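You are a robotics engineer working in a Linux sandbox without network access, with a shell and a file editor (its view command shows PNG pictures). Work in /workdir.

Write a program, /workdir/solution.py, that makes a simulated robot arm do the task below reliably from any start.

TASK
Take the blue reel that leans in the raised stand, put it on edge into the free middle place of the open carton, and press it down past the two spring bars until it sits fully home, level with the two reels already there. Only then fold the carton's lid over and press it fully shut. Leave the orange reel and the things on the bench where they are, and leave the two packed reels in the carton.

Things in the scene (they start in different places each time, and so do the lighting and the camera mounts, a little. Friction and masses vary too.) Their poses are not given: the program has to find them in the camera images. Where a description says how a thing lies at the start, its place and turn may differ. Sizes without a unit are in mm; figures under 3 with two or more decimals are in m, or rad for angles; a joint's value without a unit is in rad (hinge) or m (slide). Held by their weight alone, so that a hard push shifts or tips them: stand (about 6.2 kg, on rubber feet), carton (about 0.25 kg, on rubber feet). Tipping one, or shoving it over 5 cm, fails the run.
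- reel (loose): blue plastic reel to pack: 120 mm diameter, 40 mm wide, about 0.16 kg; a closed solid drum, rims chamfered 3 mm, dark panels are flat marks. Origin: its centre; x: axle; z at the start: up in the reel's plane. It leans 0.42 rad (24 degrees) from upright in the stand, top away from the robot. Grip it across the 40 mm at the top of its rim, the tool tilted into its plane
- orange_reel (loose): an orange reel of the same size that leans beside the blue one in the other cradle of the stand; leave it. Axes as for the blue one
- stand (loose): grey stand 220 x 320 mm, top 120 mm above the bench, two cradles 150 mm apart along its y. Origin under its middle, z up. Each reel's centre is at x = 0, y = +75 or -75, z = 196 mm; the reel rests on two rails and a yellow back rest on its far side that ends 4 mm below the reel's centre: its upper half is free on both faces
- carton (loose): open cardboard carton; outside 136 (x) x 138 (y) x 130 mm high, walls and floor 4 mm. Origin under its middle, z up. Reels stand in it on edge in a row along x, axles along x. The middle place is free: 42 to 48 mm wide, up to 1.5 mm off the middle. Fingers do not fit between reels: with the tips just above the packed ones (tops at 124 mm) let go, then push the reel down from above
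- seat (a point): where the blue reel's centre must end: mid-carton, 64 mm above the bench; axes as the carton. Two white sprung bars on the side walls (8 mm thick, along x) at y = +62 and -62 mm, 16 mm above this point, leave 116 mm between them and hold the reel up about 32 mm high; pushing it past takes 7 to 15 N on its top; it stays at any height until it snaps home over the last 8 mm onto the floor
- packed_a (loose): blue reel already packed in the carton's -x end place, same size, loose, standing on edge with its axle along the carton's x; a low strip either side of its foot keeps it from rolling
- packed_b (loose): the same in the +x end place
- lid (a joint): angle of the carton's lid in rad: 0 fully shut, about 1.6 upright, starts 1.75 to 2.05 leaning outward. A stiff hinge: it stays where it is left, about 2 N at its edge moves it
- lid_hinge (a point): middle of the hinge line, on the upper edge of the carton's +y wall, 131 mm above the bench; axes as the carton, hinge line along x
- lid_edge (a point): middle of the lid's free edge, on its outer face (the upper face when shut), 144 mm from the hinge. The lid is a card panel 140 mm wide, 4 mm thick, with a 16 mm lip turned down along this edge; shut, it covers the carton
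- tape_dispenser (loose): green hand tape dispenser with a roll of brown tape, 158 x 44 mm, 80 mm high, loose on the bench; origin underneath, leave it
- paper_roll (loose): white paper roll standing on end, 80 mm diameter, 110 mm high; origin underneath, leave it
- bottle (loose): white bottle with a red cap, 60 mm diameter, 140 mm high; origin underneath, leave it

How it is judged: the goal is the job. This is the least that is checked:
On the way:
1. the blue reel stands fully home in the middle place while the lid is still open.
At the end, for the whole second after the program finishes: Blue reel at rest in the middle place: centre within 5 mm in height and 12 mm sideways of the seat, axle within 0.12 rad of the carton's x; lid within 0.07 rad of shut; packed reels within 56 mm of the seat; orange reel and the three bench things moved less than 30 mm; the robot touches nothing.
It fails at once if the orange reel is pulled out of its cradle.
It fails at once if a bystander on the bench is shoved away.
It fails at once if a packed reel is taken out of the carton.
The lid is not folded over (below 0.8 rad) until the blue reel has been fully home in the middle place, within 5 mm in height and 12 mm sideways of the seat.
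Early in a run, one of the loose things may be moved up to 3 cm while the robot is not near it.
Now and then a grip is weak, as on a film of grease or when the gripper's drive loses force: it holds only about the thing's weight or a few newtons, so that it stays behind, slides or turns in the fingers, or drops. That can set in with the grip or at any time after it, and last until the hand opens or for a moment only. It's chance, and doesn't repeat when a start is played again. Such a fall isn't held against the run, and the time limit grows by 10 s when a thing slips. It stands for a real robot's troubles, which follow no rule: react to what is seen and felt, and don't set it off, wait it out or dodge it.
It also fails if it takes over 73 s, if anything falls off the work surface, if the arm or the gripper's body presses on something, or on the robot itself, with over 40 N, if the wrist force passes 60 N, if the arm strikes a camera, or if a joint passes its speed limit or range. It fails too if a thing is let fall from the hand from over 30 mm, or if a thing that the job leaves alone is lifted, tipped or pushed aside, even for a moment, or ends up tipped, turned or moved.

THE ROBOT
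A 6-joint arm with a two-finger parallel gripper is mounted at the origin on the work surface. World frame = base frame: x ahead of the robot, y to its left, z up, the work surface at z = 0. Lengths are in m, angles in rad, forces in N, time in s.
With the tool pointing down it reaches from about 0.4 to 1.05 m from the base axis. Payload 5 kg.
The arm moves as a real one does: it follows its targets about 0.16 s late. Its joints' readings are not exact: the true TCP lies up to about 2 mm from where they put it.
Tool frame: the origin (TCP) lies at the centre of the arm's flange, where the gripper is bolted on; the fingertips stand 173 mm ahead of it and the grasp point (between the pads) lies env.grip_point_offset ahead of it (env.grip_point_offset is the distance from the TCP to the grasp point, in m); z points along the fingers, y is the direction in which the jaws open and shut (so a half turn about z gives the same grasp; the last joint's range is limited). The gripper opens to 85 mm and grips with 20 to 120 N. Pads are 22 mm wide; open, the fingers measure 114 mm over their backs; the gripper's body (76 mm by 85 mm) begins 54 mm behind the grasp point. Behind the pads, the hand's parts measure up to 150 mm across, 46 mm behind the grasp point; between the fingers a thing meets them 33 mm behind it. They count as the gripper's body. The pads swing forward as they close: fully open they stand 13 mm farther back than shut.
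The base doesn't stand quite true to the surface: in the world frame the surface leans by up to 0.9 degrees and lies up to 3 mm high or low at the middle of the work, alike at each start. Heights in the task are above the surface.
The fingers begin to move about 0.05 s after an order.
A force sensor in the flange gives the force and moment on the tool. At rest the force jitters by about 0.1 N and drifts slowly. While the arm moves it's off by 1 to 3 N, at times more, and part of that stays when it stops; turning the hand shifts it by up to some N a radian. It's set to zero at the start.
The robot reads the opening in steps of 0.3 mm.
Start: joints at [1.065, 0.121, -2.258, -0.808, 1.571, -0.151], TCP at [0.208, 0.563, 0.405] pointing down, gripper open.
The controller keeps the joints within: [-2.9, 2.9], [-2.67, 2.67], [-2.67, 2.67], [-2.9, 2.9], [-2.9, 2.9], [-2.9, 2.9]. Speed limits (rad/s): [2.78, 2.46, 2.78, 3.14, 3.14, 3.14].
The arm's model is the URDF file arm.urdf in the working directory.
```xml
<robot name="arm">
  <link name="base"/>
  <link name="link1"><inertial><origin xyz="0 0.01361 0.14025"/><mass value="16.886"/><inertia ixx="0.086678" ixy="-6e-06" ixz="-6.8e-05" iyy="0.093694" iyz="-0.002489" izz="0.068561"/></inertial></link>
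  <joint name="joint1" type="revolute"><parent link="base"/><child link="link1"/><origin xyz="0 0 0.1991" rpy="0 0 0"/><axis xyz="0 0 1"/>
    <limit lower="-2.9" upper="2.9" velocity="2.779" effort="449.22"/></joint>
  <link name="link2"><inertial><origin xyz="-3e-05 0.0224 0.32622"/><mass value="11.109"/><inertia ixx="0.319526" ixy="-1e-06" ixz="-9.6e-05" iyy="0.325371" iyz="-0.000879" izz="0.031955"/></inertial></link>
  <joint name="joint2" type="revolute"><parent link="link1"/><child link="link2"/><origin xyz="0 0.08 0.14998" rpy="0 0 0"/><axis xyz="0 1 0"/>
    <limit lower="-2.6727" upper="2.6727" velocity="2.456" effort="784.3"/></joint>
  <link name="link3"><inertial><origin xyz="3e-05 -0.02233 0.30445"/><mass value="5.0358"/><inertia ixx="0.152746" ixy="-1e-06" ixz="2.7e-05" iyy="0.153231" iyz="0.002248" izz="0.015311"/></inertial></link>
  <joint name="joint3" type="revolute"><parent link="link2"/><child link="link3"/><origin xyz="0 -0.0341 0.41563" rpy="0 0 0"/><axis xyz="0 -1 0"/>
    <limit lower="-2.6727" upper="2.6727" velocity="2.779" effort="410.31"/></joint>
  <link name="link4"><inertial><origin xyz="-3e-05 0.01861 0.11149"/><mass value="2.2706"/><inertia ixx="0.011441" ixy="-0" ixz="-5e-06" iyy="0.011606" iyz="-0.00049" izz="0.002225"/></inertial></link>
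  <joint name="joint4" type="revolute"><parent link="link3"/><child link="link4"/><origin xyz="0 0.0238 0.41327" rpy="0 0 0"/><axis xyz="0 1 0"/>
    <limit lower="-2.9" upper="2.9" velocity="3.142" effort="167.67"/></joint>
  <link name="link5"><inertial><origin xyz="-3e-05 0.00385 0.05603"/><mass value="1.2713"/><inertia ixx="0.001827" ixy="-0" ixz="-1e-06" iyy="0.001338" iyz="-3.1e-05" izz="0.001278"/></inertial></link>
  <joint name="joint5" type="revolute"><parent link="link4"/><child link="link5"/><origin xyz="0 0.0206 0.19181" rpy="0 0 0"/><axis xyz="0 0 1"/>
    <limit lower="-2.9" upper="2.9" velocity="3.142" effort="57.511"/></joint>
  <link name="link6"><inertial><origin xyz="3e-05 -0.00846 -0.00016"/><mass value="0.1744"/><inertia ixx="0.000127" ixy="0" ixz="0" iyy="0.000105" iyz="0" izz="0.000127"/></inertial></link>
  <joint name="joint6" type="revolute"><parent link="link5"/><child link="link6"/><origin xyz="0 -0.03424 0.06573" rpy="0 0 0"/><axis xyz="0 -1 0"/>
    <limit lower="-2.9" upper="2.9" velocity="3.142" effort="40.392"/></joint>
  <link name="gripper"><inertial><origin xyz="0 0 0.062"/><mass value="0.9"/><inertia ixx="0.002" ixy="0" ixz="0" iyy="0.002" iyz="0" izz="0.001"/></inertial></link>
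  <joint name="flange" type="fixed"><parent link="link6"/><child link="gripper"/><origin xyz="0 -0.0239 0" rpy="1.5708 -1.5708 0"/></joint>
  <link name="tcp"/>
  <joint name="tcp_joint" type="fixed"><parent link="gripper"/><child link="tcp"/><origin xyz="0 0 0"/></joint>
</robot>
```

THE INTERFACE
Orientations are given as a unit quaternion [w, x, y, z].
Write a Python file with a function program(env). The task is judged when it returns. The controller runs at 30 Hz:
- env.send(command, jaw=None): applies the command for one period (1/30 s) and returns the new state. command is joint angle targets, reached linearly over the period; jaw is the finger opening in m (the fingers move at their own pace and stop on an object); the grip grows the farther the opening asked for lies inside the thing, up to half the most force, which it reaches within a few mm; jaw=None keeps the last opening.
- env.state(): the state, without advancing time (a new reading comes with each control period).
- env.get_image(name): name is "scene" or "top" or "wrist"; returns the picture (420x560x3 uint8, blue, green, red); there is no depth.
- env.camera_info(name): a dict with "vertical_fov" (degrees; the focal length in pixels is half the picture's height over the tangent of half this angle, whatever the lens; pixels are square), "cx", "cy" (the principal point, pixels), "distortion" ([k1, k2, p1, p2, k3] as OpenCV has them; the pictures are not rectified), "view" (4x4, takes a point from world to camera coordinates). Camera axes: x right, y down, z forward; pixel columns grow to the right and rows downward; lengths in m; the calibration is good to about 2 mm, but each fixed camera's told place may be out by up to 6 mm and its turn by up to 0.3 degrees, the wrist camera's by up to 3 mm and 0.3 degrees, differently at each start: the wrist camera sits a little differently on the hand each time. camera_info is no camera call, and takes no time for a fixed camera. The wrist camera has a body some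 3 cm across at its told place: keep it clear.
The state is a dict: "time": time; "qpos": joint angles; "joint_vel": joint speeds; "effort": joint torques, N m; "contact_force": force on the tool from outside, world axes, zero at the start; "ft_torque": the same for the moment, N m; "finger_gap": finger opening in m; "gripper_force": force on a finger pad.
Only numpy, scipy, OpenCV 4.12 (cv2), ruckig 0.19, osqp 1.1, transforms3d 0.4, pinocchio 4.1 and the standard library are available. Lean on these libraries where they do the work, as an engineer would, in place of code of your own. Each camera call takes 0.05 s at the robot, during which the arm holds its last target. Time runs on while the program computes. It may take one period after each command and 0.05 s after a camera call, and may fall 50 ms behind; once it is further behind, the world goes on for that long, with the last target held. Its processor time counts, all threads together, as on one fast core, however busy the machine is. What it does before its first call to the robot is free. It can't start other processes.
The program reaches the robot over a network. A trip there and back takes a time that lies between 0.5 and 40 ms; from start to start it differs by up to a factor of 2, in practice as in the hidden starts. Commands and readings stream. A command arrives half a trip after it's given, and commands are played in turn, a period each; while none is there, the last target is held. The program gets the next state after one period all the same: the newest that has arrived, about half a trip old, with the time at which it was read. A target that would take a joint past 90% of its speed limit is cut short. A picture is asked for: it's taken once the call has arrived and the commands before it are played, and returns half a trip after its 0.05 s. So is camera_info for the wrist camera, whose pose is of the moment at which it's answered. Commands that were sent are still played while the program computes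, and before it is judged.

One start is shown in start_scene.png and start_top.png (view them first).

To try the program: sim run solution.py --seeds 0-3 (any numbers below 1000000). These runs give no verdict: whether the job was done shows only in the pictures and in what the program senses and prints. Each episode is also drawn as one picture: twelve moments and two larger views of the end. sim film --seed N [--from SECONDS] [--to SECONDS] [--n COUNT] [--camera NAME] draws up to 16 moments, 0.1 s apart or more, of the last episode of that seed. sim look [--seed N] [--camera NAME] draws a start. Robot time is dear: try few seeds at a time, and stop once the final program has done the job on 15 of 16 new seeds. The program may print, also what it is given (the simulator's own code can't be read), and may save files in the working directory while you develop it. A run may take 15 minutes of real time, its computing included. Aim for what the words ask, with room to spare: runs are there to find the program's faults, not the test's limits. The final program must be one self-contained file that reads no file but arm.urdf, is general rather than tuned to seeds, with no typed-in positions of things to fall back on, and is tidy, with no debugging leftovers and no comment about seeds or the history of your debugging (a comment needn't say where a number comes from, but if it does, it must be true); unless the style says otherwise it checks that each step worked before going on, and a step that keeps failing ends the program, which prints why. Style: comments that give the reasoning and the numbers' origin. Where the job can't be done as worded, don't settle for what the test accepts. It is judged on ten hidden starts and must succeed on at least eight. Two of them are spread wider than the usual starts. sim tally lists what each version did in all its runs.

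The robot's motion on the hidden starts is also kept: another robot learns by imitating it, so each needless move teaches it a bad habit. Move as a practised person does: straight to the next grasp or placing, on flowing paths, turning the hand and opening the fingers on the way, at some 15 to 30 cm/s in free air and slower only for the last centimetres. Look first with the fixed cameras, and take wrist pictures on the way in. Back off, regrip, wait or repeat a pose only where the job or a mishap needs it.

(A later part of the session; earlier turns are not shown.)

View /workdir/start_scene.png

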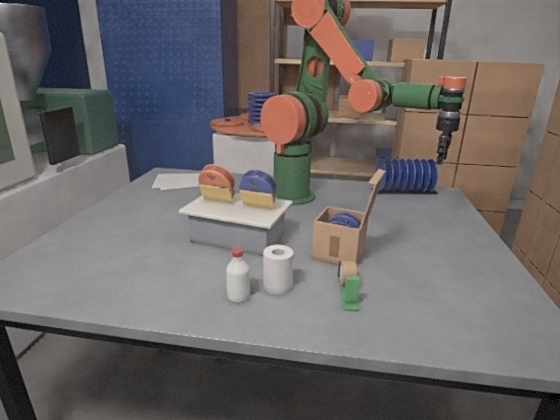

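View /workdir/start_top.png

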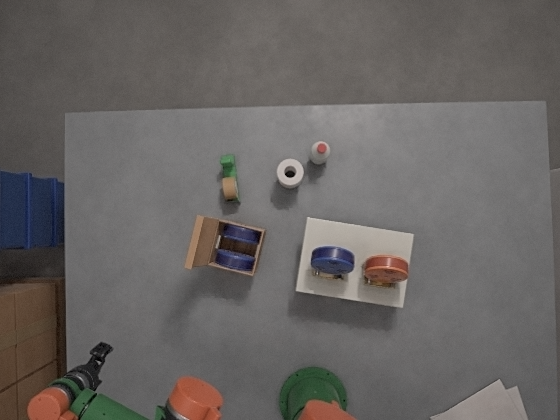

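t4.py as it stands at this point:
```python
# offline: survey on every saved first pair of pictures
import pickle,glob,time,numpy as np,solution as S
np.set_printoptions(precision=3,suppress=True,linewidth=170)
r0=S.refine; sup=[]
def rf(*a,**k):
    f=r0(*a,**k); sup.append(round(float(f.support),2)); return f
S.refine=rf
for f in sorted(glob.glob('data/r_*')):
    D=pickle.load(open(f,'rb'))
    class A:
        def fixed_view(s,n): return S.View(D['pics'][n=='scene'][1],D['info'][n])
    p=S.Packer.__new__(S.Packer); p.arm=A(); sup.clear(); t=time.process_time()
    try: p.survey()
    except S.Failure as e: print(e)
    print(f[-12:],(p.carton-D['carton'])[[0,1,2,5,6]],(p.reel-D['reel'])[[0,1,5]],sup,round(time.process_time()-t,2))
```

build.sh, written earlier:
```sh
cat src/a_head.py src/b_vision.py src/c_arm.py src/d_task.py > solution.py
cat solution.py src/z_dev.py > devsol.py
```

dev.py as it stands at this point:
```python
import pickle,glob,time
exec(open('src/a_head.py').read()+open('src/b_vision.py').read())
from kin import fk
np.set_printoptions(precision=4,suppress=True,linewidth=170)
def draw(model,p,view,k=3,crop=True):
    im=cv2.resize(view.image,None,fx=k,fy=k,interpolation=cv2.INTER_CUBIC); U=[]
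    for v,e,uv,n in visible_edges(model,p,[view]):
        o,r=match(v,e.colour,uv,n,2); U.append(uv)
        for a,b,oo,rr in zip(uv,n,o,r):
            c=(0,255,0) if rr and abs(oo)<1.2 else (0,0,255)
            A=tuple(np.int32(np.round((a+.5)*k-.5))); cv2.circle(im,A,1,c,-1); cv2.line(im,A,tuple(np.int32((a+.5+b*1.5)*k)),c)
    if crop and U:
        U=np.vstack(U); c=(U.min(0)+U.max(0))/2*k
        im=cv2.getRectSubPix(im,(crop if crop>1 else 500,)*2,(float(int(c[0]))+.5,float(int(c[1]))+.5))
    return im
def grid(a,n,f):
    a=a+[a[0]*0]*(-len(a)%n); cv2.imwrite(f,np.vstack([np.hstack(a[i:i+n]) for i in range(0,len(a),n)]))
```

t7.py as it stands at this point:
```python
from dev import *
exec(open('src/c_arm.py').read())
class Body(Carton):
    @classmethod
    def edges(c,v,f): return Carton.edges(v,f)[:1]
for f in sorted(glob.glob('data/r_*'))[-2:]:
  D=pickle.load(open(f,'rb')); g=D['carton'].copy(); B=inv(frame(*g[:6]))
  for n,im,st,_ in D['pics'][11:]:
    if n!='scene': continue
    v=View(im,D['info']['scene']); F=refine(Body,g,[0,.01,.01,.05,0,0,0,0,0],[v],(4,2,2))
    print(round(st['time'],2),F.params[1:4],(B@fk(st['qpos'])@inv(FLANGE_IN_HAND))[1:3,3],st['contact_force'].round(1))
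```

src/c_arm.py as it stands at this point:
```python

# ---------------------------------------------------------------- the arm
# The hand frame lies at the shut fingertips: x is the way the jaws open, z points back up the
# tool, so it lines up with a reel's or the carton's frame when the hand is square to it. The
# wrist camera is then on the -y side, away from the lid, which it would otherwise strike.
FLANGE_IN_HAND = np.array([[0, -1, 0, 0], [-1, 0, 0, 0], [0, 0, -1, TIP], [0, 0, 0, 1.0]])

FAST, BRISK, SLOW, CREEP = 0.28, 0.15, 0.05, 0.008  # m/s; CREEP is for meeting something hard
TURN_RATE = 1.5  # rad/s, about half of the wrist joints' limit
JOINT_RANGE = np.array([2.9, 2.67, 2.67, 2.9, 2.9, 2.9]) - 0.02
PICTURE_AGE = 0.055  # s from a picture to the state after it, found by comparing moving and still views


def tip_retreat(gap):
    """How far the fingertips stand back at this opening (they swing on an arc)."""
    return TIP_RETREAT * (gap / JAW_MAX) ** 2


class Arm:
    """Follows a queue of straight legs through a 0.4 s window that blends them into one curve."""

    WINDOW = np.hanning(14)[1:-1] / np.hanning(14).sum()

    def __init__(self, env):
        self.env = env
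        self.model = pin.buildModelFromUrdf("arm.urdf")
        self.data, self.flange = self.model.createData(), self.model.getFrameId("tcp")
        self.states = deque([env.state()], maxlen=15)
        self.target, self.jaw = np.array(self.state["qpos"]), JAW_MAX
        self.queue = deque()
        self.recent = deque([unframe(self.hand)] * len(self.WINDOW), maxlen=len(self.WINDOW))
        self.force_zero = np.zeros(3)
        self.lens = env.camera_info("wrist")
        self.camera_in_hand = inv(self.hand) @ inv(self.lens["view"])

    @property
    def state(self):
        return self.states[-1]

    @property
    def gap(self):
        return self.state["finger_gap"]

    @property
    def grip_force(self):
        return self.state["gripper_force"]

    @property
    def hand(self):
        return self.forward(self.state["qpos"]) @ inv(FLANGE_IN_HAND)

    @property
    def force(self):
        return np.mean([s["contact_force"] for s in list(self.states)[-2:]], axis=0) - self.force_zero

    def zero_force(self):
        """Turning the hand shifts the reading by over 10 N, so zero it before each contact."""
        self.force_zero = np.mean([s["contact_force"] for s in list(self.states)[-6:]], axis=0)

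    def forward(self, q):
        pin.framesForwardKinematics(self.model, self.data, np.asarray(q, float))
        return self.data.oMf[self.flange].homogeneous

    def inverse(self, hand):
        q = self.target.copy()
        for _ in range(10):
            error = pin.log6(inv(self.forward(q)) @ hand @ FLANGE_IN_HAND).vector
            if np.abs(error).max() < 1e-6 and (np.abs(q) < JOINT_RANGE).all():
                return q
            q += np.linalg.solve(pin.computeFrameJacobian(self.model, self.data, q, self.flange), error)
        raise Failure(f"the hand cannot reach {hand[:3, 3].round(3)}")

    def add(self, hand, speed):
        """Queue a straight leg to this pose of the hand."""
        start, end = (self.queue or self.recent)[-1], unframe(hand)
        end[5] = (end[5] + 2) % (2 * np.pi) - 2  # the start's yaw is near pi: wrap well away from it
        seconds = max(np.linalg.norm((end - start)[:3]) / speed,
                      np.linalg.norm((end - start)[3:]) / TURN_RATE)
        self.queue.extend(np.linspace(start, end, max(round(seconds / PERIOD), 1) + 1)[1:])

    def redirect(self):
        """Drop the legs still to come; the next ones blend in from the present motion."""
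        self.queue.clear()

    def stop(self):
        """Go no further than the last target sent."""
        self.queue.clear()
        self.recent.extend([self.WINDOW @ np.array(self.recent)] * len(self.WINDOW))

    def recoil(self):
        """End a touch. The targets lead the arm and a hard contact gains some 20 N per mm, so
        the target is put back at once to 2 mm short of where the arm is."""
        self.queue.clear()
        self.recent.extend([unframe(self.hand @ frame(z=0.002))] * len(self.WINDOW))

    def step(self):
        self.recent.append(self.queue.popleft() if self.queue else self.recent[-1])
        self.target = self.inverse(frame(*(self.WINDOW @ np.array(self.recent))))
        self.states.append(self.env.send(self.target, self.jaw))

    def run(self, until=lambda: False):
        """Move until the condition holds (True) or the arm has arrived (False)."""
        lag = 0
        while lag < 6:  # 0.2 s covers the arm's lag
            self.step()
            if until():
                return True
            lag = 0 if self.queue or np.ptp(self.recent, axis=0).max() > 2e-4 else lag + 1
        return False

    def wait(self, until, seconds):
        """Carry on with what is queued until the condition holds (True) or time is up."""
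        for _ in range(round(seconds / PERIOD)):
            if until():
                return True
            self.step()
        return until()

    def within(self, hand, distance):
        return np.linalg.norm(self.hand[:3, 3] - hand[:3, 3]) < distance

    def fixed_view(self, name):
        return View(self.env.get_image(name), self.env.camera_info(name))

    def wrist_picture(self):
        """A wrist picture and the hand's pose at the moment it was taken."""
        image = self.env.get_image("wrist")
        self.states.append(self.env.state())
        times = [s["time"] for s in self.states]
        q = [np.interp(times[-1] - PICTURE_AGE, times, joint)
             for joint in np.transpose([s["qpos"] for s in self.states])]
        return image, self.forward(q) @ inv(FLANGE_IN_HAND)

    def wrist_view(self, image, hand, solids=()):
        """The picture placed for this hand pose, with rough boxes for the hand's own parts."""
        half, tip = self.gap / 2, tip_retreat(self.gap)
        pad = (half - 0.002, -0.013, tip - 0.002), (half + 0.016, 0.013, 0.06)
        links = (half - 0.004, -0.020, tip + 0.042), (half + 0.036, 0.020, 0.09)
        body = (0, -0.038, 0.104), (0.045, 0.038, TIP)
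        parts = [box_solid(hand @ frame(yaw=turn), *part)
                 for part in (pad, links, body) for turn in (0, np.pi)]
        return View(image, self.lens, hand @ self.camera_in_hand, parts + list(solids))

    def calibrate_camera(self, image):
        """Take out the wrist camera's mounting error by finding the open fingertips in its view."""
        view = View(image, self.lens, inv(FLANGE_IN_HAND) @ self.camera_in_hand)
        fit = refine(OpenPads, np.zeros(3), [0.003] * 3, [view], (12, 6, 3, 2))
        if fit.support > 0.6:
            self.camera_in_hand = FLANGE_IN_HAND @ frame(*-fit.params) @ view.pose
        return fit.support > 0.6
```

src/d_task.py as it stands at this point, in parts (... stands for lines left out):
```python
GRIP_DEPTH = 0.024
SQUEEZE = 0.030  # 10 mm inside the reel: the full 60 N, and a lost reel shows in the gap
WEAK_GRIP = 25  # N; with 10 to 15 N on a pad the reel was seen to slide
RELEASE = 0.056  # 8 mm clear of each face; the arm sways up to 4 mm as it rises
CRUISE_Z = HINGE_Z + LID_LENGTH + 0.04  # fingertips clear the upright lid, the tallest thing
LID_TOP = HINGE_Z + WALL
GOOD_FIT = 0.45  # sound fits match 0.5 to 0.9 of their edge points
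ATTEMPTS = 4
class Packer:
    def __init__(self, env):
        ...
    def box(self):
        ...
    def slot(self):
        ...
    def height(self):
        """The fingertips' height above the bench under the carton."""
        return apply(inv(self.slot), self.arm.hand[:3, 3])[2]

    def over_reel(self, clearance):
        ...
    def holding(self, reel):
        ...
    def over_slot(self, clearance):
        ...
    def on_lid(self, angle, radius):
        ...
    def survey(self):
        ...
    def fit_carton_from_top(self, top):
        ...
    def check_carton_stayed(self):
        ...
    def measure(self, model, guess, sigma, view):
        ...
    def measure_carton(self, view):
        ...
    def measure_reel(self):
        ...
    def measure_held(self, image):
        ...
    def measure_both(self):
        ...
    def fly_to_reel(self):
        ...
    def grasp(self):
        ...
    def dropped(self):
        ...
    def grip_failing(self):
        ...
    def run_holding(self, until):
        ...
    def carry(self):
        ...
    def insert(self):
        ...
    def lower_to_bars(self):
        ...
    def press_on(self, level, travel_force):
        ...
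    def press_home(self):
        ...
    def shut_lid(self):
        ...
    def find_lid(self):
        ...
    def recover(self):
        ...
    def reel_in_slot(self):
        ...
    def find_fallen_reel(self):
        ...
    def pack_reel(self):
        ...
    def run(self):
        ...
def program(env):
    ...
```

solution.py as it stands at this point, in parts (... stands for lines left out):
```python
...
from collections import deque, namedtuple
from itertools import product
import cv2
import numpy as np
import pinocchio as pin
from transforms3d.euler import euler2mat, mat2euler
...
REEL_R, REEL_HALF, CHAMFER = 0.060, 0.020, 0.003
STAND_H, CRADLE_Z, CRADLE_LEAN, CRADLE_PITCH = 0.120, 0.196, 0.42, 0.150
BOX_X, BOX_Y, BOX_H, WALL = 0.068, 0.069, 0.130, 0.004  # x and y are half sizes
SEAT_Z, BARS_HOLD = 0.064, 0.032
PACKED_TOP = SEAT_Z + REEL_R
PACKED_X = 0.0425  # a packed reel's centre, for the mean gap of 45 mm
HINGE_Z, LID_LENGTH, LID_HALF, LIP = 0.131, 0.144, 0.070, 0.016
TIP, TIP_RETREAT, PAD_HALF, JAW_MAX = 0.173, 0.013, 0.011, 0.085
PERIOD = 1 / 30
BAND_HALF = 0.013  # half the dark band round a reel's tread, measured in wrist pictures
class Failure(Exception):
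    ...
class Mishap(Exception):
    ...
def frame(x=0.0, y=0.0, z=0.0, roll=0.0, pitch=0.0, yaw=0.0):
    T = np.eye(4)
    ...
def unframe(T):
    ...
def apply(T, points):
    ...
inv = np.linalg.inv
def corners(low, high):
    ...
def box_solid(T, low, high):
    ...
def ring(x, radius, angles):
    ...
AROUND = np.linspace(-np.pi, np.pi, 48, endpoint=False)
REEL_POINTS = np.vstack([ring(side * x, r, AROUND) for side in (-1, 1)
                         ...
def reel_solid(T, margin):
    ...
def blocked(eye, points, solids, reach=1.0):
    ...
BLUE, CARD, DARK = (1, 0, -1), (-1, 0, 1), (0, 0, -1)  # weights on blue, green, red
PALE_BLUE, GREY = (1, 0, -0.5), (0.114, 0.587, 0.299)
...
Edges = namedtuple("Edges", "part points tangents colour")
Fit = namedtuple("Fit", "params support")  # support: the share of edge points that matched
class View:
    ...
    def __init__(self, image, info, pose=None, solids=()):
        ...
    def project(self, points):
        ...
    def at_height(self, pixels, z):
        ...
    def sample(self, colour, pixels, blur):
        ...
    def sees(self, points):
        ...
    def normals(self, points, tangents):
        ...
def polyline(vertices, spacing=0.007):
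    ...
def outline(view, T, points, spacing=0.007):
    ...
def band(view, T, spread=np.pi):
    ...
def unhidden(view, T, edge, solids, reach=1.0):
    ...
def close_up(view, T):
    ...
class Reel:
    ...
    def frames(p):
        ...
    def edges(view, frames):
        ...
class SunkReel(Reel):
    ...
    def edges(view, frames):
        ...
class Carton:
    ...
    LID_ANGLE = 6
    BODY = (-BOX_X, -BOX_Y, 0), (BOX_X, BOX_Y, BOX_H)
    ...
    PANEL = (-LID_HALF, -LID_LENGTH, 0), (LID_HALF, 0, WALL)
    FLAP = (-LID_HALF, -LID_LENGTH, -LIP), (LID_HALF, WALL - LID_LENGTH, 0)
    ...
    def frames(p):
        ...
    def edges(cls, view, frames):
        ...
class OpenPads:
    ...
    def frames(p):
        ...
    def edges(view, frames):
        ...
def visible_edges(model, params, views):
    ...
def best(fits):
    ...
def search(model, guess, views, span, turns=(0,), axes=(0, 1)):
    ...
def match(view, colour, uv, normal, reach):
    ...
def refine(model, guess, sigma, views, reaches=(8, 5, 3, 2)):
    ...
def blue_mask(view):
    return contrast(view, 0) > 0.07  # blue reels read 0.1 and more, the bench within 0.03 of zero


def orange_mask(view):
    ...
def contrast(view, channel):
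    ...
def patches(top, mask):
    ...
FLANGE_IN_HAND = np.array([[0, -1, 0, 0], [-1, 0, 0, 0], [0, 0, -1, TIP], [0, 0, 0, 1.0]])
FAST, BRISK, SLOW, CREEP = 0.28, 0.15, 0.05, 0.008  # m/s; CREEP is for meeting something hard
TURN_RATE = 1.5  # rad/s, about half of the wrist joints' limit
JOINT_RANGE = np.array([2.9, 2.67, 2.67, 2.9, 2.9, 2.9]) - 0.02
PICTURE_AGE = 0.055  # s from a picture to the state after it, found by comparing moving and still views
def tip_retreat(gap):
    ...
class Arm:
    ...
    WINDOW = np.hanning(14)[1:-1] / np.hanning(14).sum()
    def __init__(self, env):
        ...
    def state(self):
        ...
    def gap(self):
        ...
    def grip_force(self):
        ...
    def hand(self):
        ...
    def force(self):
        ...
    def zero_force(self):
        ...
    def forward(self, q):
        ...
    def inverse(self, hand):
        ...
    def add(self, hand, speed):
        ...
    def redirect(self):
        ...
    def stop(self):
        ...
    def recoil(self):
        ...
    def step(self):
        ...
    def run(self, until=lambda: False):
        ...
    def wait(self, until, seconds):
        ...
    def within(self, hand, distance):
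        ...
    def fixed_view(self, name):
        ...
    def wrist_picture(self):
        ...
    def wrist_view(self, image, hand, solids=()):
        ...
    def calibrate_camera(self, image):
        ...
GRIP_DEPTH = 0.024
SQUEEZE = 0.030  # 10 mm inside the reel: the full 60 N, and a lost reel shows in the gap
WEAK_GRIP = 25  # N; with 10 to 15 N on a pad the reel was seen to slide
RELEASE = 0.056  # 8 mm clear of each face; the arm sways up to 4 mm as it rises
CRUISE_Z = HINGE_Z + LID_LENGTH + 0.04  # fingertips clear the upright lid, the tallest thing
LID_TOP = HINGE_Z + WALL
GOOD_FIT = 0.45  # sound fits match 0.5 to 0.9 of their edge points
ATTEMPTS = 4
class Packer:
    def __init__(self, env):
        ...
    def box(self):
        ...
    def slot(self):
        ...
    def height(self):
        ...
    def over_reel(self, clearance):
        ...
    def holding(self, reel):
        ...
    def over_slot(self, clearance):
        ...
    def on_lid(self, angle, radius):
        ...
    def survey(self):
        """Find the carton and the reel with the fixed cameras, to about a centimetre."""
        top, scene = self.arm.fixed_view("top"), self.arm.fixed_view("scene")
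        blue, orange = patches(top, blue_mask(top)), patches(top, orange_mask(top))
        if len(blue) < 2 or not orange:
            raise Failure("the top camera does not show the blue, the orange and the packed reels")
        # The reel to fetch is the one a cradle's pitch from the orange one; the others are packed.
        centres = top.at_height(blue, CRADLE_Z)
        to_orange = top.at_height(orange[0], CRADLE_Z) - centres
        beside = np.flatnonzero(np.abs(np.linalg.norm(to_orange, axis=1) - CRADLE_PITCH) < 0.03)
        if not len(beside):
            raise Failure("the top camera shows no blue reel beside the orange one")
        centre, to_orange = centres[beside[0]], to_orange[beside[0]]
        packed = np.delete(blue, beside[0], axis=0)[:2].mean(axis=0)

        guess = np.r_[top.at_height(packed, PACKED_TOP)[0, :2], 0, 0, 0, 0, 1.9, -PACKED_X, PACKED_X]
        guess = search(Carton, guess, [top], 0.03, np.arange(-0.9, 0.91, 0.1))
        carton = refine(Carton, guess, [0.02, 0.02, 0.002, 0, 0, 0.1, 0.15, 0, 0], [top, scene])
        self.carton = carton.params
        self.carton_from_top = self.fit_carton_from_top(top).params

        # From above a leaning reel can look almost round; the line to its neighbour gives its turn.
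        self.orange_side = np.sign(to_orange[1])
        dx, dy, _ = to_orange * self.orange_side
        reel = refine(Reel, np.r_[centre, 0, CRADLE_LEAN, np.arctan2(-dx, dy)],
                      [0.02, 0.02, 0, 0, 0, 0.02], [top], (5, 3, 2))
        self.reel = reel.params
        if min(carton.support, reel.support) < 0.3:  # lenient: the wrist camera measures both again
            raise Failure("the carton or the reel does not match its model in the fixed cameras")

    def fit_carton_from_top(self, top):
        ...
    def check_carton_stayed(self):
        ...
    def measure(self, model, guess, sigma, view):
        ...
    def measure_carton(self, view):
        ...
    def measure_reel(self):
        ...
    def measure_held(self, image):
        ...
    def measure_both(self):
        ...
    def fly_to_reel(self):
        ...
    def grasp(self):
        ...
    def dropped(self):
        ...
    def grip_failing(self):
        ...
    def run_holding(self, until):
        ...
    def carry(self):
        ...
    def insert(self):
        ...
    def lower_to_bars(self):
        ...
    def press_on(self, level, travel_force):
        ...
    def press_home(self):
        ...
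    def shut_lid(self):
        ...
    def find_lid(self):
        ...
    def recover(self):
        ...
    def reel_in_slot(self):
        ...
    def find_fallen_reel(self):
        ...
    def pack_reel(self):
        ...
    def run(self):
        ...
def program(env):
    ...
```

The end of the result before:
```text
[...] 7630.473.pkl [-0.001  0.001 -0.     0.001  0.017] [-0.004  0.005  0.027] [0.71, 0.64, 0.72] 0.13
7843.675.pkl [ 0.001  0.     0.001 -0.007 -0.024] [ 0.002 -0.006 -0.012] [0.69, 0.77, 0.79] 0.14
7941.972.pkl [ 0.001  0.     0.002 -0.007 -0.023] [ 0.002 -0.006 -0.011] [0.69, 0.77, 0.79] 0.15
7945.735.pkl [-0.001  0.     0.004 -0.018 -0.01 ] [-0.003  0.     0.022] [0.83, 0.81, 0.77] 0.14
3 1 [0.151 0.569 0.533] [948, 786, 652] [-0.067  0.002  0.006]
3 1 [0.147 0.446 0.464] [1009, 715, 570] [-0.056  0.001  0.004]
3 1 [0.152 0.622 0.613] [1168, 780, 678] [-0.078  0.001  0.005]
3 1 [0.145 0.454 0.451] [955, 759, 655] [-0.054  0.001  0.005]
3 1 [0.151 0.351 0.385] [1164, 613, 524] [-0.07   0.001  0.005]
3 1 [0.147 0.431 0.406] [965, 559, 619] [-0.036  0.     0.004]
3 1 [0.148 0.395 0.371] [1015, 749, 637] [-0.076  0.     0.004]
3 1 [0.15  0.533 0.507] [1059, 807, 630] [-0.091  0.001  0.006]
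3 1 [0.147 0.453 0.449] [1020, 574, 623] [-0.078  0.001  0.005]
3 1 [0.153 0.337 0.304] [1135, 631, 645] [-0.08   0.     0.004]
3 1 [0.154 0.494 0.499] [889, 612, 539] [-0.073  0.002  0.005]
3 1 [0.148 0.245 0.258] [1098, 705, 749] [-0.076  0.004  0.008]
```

```bash
cd /workdir; python - <<'E'
s=open('src/d_task.py').read()
a=s.index("        packed = np.delete(blue"); b=s.index("        self.carton = carton.params\n")
s=s[:a]+'''        packed = top.at_height(np.delete(blue, beside[0], axis=0)[:2], PACKED_TOP - 0.02)

        # The packed pair's line gives the carton's turn; if only one patch shows, try all turns.
        dx, dy, _ = packed[-1] - packed[0]
        turns = np.arctan(dy / dx) + np.array([-0.1, 0, 0.1]) if dx else np.arange(-0.9, 0.91, 0.1)
        guesses = [np.r_[packed.mean(axis=0)[:2], 0, 0, 0, 0, lid, -PACKED_X, PACKED_X]
                   for lid in (1.78, 1.9, 2.02)]  # across the range the lid starts in
        carton = best(refine(Carton, search(Carton, guess, [top], 0.015 if dx else 0.045, turns),
                             [0.02, 0.02, 0.002, 0, 0, 0.1, 0.15, 0, 0], [top, scene], (6, 3, 2))
                      for guess in guesses)
'''+s[b:]
open('src/d_task.py','w').write(s)
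s=open('src/b_vision.py').read()
s=s.replace("the bench within 0.03 of zero","the bench about 0.01")
open('src/b_vision.py','w').write(s)
E
sh build.sh; python t4.py | cut -c1-130; awk 'length>110{print FILENAME": "FNR}' solution.py
```

```text
6624.077.pkl [ 0.005  0.003  0.009 -0.024  1.805] [0.007 0.002 0.001] [0.78, 0.78, 0.76, 0.89, 0.79] 0.22
6774.868.pkl [ 0.001 -0.     0.001 -0.006  2.052] [ 0.003 -0.007 -0.015] [0.54, 0.68, 0.72, 0.81, 0.79] 0.18
6779.036.pkl [ 0.008  0.005  0.003 -0.002  1.909] [ 0.009 -0.002  0.015] [0.83, 0.84, 0.84, 0.79, 0.8] 0.17
6781.734.pkl [-0.003  0.002  0.001 -0.016  1.837] [-0.003  0.005 -0.012] [0.62, 0.64, 0.64, 0.93, 0.8] 0.16
6782.347.pkl [-0.001  0.     0.004 -0.018  2.045] [ 0.005  0.    -0.28 ] [0.72, 0.81, 0.81, 0.8, 0.77] 0.17
6832.875.pkl [ 0.003 -0.003  0.003 -0.004  1.871] [-0.001 -0.002 -0.014] [0.77, 0.79, 0.78, 0.87, 0.81] 0.17
6834.353.pkl [ 0.    -0.003  0.001 -0.004  1.818] [ 0.001 -0.007 -0.015] [0.82, 0.84, 0.8, 0.92, 0.91] 0.19
6842.682.pkl [-0.001  0.003  0.001 -0.002  1.803] [ 0.001 -0.004  0.04 ] [0.62, 0.68, 0.44, 0.79, 0.83] 0.16
6845.037.pkl [ 0.002  0.    -0.001 -0.001  1.816] [ 0.003 -0.004  0.018] [0.74, 0.75, 0.73, 0.82, 0.75] 0.15
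7239.736.pkl [-0.002  0.004  0.004 -0.016  0.022] [-0.004 -0.002 -0.017] [0.72, 0.81, 0.81, 0.8, 0.77] 0.15
7305.778.pkl [ 0.003  0.012  0.001 -0.011 -0.048] [0.002 0.004 0.005] [0.47, 0.59, 0.72, 0.84, 0.77] 0.16
7310.429.pkl [ 0.003  0.003  0.001 -0.011 -0.057] [ 0.001 -0.002  0.004] [0.62, 0.71, 0.72, 0.85, 0.8] 0.13
7311.833.pkl [ 0.008  0.013  0.004  0.007 -0.079] [0.009 0.    0.002] [0.68, 0.78, 0.76, 0.9, 0.77] 0.13
7314.295.pkl [-0.004  0.002  0.002  0.005  0.039] [-0.002 -0.003  0.028] [0.8, 0.78, 0.83, 0.89, 0.78] 0.13
7362.583.pkl [ 0.006  0.004  0.002 -0.008 -0.063] [0.005 0.001 0.016] [0.61, 0.75, 0.74, 0.86, 0.87] 0.14
7466.584.pkl [-0.003  0.007  0.002 -0.019 -0.037] [0.001 0.003 0.055] [0.46, 0.66, 0.68, 0.88, 0.79] 0.15
7517.138.pkl [ 0.     0.006  0.001 -0.014  0.03 ] [ 0.002 -0.001  0.009] [0.61, 0.74, 0.74, 0.85, 0.73] 0.16
7602.289.pkl [-0.001  0.005  0.001  0.007 -0.074] [ 0.067 -0.27   0.332] [0.55, 0.55, 0.53, 0.83, 0.79] 0.16
7630.473.pkl [-0.001  0.001 -0.     0.     0.019] [-0.004  0.005  0.027] [0.64, 0.74, 0.7, 0.71, 0.72] 0.16
7843.675.pkl [ 0.001 -0.     0.002 -0.005 -0.022] [ 0.002 -0.006 -0.012] [0.54, 0.68, 0.72, 0.81, 0.79] 0.16
7941.972.pkl [ 0.001 -0.     0.002 -0.006 -0.021] [ 0.002 -0.006 -0.011] [0.54, 0.68, 0.72, 0.81, 0.79] 0.19
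7945.735.pkl [-0.001  0.     0.004 -0.017 -0.009] [-0.003  0.     0.022] [0.72, 0.81, 0.81, 0.8, 0.77] 0.13
```

```bash
cd /workdir; sim run solution.py --seeds 100-107
```

```text
seed 100: ran (19.58 s, 0.08 s of it while the program computed)
  peaks (forces smoothed over 0.04 s; joint_speed as a share of its limit): {'wrist_N': 23.38, 'joint_speed': 0.33}
  printed:
    Reel home: its top felt +0.0 mm from the packed reels' level.
    Lid shut: its top felt +0.1 mm from its shut level.
seed 101: ran (18.14 s, 0.08 s of it while the program computed)
  peaks (forces smoothed over 0.04 s; joint_speed as a share of its limit): {'wrist_N': 22.86, 'joint_speed': 0.29}
  printed:
    Reel home: its top felt +0.0 mm from the packed reels' level.
    Lid shut: its top felt -0.3 mm from its shut level.
seed 102: ran (19.74 s, 0.09 s of it while the program computed)
  peaks (forces smoothed over 0.04 s; joint_speed as a share of its limit): {'wrist_N': 22.92, 'joint_speed': 0.28}
  printed:
    Reel home: its top felt +1.0 mm from the packed reels' level.
    Lid shut: its top felt -0.6 mm from its shut level.
seed 103: ran (20.21 s, 0.13 s of it while the program computed)
  peaks (forces smoothed over 0.04 s; joint_speed as a share of its limit): {'wrist_N': 19.9, 'joint_speed': 0.23}
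  printed:
    Reel home: its top felt -0.5 mm from the packed reels' level.
    Lid shut: its top felt -0.4 mm from its shut level.
seed 104: ran (20.02 s, 0.21 s of it while the program computed)
  peaks (forces smoothed over 0.04 s; joint_speed as a share of its limit): {'wrist_N': 27.38, 'joint_speed': 0.33}
  printed:
    Reel home: its top felt +0.1 mm from the packed reels' level.
    Lid shut: its top felt -0.5 mm from its shut level.
seed 105: ran (19.53 s, 0.12 s of it while the program computed)
  peaks (forces smoothed over 0.04 s; joint_speed as a share of its limit): {'wrist_N': 25.24, 'joint_speed': 0.29}
  printed:
    Reel home: its top felt +0.0 mm from the packed reels' level.
    Lid shut: its top felt -0.4 mm from its shut level.
seed 106: ran (20.0 s, 0.14 s of it while the program computed)
  peaks (forces smoothed over 0.04 s; joint_speed as a share of its limit): {'wrist_N': 23.43, 'joint_speed': 0.27}
  printed:
    Reel home: its top felt +0.1 mm from the packed reels' level.
    Lid shut: its top felt -0.2 mm from its shut level.
seed 107: ran (12.22 s, 0.06 s of it while the program computed)
  peaks (forces smoothed over 0.04 s; joint_speed as a share of its limit): {'wrist_N': 8.49, 'joint_speed': 0.35}
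  printed:
    Stopped: the hand cannot reach [0.41  0.223 0.137].
seed 100 drawn, picture: /workdir/pics/film_36_100.png
seed 101 drawn, picture: /workdir/pics/film_36_101.png
seed 102 drawn, picture: /workdir/pics/film_36_102.png
seed 103 drawn, picture: /workdir/pics/film_36_103.png
seed 104 drawn, picture: /workdir/pics/film_36_104.png
seed 105 drawn, picture: /workdir/pics/film_36_105.png
seed 106 drawn, picture: /workdir/pics/film_36_106.png
seed 107 drawn, picture: /workdir/pics/film_36_107.png
8 run
```

View /workdir/pics/film_36_107.png

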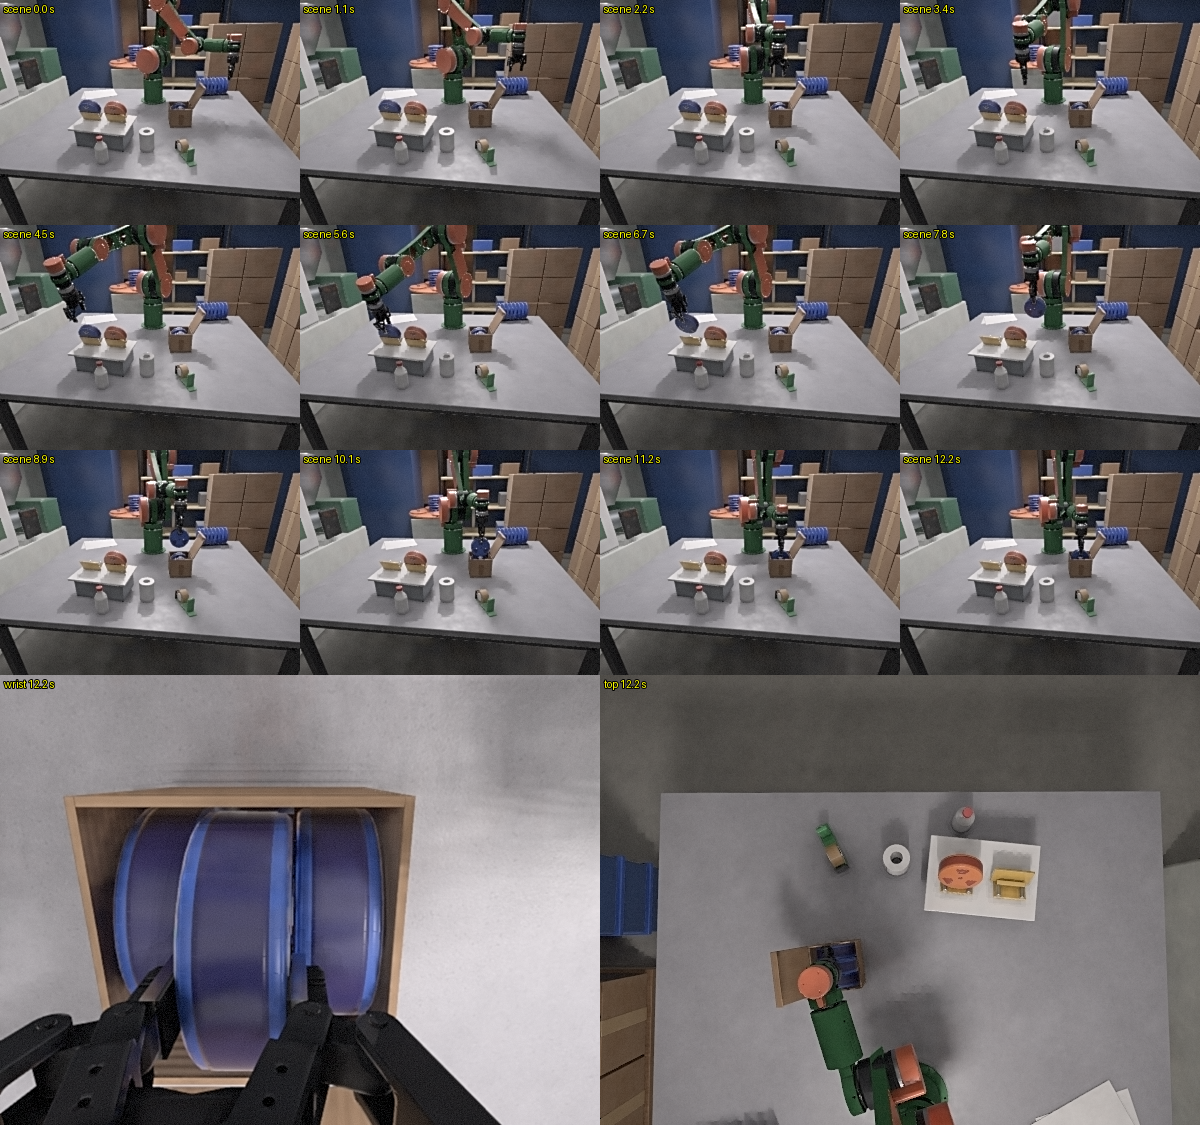

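```bash
cd /workdir; mkdir -p looks; for s in $(seq 200 319) 107; do f=$(sim look --seed $s --camera top | sed 's/picture: //'); mv $f looks/$s.png; done; cat > t9.py <<'E'
import glob,pickle,numpy as np,solution as S,cv2
np.set_printoptions(precision=3,suppress=True,linewidth=170)
def base(im):
    h=cv2.cvtColor(im,cv2.COLOR_BGR2HSV); m=((h[...,0]>45)&(h[...,0]<85)&(h[...,1]>70)).astype(np.uint8); m[:340]=0; m[:,:240]=0; m[:,380:]=0
    n,l,s,c=cv2.connectedComponentsWithStats(m); i=1+s[1:,4].argmax(); return np.array([s[i,0]+s[i,2]/2,s[i,1]])
D=pickle.load(open(sorted(glob.glob('data/r_*'))[0],'rb')); info=D['info']['top']; b0=base(D['pics'][0][1])
def est(im):
    top=S.View(im,info); b=S.patches(top,S.blue_mask(top)); o=S.patches(top,S.orange_mask(top)); sh=b0-base(im)
    P=top.at_height(np.array(b)+sh,.196); d=np.linalg.norm(P-top.at_height(o[0]+sh,.196),axis=1); i=np.flatnonzero(abs(d-.15)<.03)[0]
    pk=top.at_height(np.delete(b,i,0)[:2]+sh,.104); c=pk.mean(0); e=pk[1]-pk[0]
    return [c[0],c[1],np.hypot(*c[:2]),np.arctan(e[1]/e[0]),P[i,0],P[i,1],np.hypot(*P[i,:2]),len(b)]
print('check',np.array([est(pickle.load(open(f,'rb'))['pics'][0][1])[2]-np.hypot(*pickle.load(open(f,'rb'))['carton'][:2]) for f in sorted(glob.glob('data/r_*'))]))
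R=np.array([[int(f[6:-4])]+est(cv2.imread(f)) for f in glob.glob('looks/*.png')])
print(np.percentile(R,[0,5,50,95,100],axis=0)); print(R[np.argsort(R[:,3])[:12]]); 
R2=np.c_[R,np.arctan2(R[:,2],R[:,1])-R[:,4]]; print(R2[np.argsort(-R2[:,-1])[:4]]); print(R[np.argsort(R[:,7])[:4]])
E
python t9.py
```

```text
check [ 0.006 -0.004 -0.003 -0.002 -0.005  0.     0.006  0.006 -0.005 -0.004 -0.    -0.01   0.    -0.006 -0.008 -0.003  0.001 -0.002  0.005 -0.004 -0.004 -0.005]
[[107.      0.372   0.055   0.46   -0.296   0.374  -0.388   0.436   3.   ]
 [205.      0.412   0.106   0.475  -0.269   0.434  -0.345   0.464   3.   ]
 [259.      0.514   0.219   0.56    0.027   0.529  -0.194   0.582   3.   ]
 [313.      0.626   0.303   0.654   0.284   0.646  -0.018   0.702   3.   ]
 [319.      0.654   0.342   0.672   0.315   0.708   0.028   0.727   3.   ]]
[[305.      0.407   0.215   0.46   -0.267   0.634  -0.174   0.657   3.   ]
 [107.      0.409   0.213   0.461   0.13    0.649  -0.27    0.703   3.   ]
 [274.      0.409   0.223   0.466  -0.243   0.666  -0.253   0.713   3.   ]
 [242.      0.439   0.163   0.468   0.203   0.434  -0.134   0.454   3.   ]
 [276.      0.444   0.16    0.472  -0.096   0.508  -0.241   0.563   3.   ]
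 [269.      0.372   0.29    0.472   0.035   0.504  -0.136   0.522   3.   ]
 [268.      0.469   0.074   0.475   0.047   0.56   -0.265   0.62    3.   ]
 [309.      0.449   0.165   0.478  -0.235   0.603  -0.053   0.605   3.   ]
 [298.      0.441   0.199   0.484   0.014   0.641  -0.164   0.662   3.   ]
 [319.      0.444   0.199   0.486  -0.279   0.528  -0.319   0.617   3.   ]
 [264.      0.441   0.206   0.486  -0.278   0.521  -0.012   0.522   3.   ]
 [300.      0.485   0.055   0.488  -0.061   0.509  -0.193   0.544   3.   ]]
[[291.      0.412   0.306   0.514  -0.296   0.551  -0.267   0.612   3.      0.935]
 [217.      0.524   0.342   0.625  -0.274   0.615  -0.191   0.643   3.      0.852]
 [258.      0.455   0.277   0.533  -0.283   0.577   0.014   0.577   3.      0.829]
 [247.      0.437   0.296   0.528  -0.19    0.504  -0.134   0.522   3.      0.785]]
[[308.      0.63    0.204   0.662  -0.014   0.434  -0.044   0.436   3.   ]
 [283.      0.605   0.165   0.627  -0.098   0.451  -0.018   0.451   3.   ]
 [231.      0.626   0.152   0.645   0.223   0.435  -0.123   0.452   3.   ]
 [255.      0.633   0.177   0.657  -0.127   0.453  -0.018   0.453   3.   ]]
```

```bash
cd /workdir; python - <<'E'
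def rep(a,b):
    global s
    assert s.count(a)==1,a
    s=s.replace(a,b)
s=open('src/c_arm.py').read()
a=s.index("    def inverse("); b=s.index("    def add(")
s=s[:a]+'''    def inverse(self, hand):
        q = self.target.copy()
        for _ in range(10):
            error = pin.log6(inv(self.forward(q)) @ hand @ FLANGE_IN_HAND).vector
            if np.abs(error).max() < 1e-6:
                return q
            q += np.linalg.solve(pin.computeFrameJacobian(self.model, self.data, q, self.flange), error)
        raise Failure(f"the hand cannot reach {hand[:3, 3].round(3)}")

    def joints_for(self, hand):
        """Joint angles for the pose, with the hand leaning outward as far as the elbow needs.

        Upright and low, the hand comes no nearer than about 0.47 m to the base axis before the
        elbow is fully folded. The lean favours the jaws' axis, about which a held reel may turn
        freely, and pivots near that reel's centre, so that it stays square to its place.
        """
        across = np.cross((0, 0, 1), hand[:3, 3]) / np.linalg.norm(hand[:2, 3]) @ hand[:3, :3]
        axis = across * (5, 1, 0)
        axis /= axis @ across  # a unit of lean is then 1 rad outward
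        lean = 0.0
        for _ in range(12):
            turn = np.eye(4)
            turn[:3, :3] = pin.exp3(lean * axis)
            rise = PAD_HALF * lean * np.linalg.norm(axis)  # keeps the tips' low corner at its height
            q = self.inverse(hand @ frame(z=rise - 0.035) @ turn @ frame(z=0.035))
            excess = abs(q[2]) - (JOINT_RANGE[2] - 0.02)  # 0.02 rad in hand for overshoot
            if excess < 1e-4:
                break
            lean += 1.2 * excess  # a little less than it takes, so the lean is never overdone
        if lean > 0.3 or (np.abs(q) > JOINT_RANGE - 0.01).any():
            raise Failure(f"{hand[:3, 3].round(3)} is beyond the joints' range")
        return q

'''+s[b:]
rep("2.9, 2.9, 2.9]) - 0.02","2.9, 2.9, 2.9])")
rep("self.target = self.inverse(frame(","self.target = self.joints_for(frame(")
open('src/c_arm.py','w').write(s)
s=open('src/d_task.py').read()
rep('''        """The fingertips' height above the bench under the carton."""
        return apply(inv(self.slot), self.arm.hand[:3, 3])[2]''','''        """The height of the fingertips' lowest corner above the bench under the carton."""
        hand = inv(self.slot) @ self.arm.hand
        return hand[2, 3] - PAD_HALF * np.linalg.norm(hand[2, :2])''')
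open('src/d_task.py','w').write(s)
E
sh build.sh; python - <<'E'
import solution as S,numpy as np,pickle,glob,time
np.set_printoptions(precision=3,suppress=True,linewidth=170)
D=pickle.load(open(sorted(glob.glob('data/r_*'))[-1],'rb'))
class E:
    def state(s): return D['log'][len(D['log'])//2][2]
    def camera_info(s,n): return D['info'][n]
for x,y,yaw in ((.41,.223,.13),(.407,.215,-.267),(.435,.16,.2),(.455,.06,.13),(.39,.2,-.1),(.40,.1,0)):
    A=S.Arm(E()); B=S.frame(x,y,-.003,0,0,yaw); o=[]
    for p in ((0,0,.3),(0,0,.22),(0,0,.17),(0,0,.125),(0,-.028,.135)):
        try:
            t=time.process_time(); A.target=A.joints_for(B@S.frame(*p)); H=np.linalg.inv(B)@A.forward(A.target)@np.linalg.inv(S.FLANGE_IN_HAND); o.append(f"{S.unframe(H)[3:]} {A.target[2]:.3f}")
        except S.Failure as e: o.append('FAIL')
    print(round(np.hypot(x,y),3),*o,round(time.process_time()-t,4))
for f in sorted(glob.glob('data/r_*'))[5:]:
    D=pickle.load(open(f,'rb')); print(round(min(l[0][2] for l in D['log']),3),round(min(l[2]['qpos'][2] for l in D['log']),3),end=' | ')
E
```

```text
0.467 [ 0. -0. -0.] -2.481 [ 0. -0. -0.] -2.596 [0. 0. 0.] -2.639 [-0.005  0.003 -0.   ] -2.650 [-0.039  0.024 -0.   ] -2.650 0.0022
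0.46 [ 0.  0. -0.] -2.494 [ 0. -0.  0.] -2.610 [-0.007  0.001 -0.   ] -2.650 [-0.033  0.007 -0.   ] -2.650 [-0.104  0.024 -0.001] -2.650 0.001
0.463 [ 0. -0. -0.] -2.488 [-0. -0. -0.] -2.603 [-0. -0.  0.] -2.647 [-0.011  0.015 -0.   ] -2.650 [-0.012  0.025 -0.   ] -2.650 0.0009
0.459 [ 0. -0. -0.] -2.496 [-0.  0.  0.] -2.613 [-0.     0.009 -0.   ] -2.650 [-0.     0.032 -0.   ] -2.650 [0.008 0.026 0.   ] -2.650 0.0012
0.438 [ 0. -0. -0.] -2.534 [-0.014  0.004 -0.   ] -2.650 [-0.088  0.027 -0.001] -2.650 [-0.125  0.039 -0.002] -2.650 [-0.174  0.061 -0.005] -2.650 0.0008
0.412 [-0.  0. -0.] -2.579 [-0.077  0.061 -0.002] -2.646 [-0.143  0.113 -0.008] -2.646 [-0.176  0.139 -0.012] -2.650 [-0.149  0.164 -0.012] -2.650 0.0008
-2.367 -2.367 | -2.407 -2.407 | -2.412 -2.412 | -2.619 -2.619 | -2.282 -2.281 | -2.593 -2.592 | -2.276 -2.276 | -2.454 -2.454 | -2.369 -2.369 | -2.33 -2.331 | -2.44 -2.439 | -2.493 -2.493 | -2.398 -2.398 | -2.35 -2.348 | -2.506 -2.506 | -2.497 -2.496 | -2.282 -2.281 |
```

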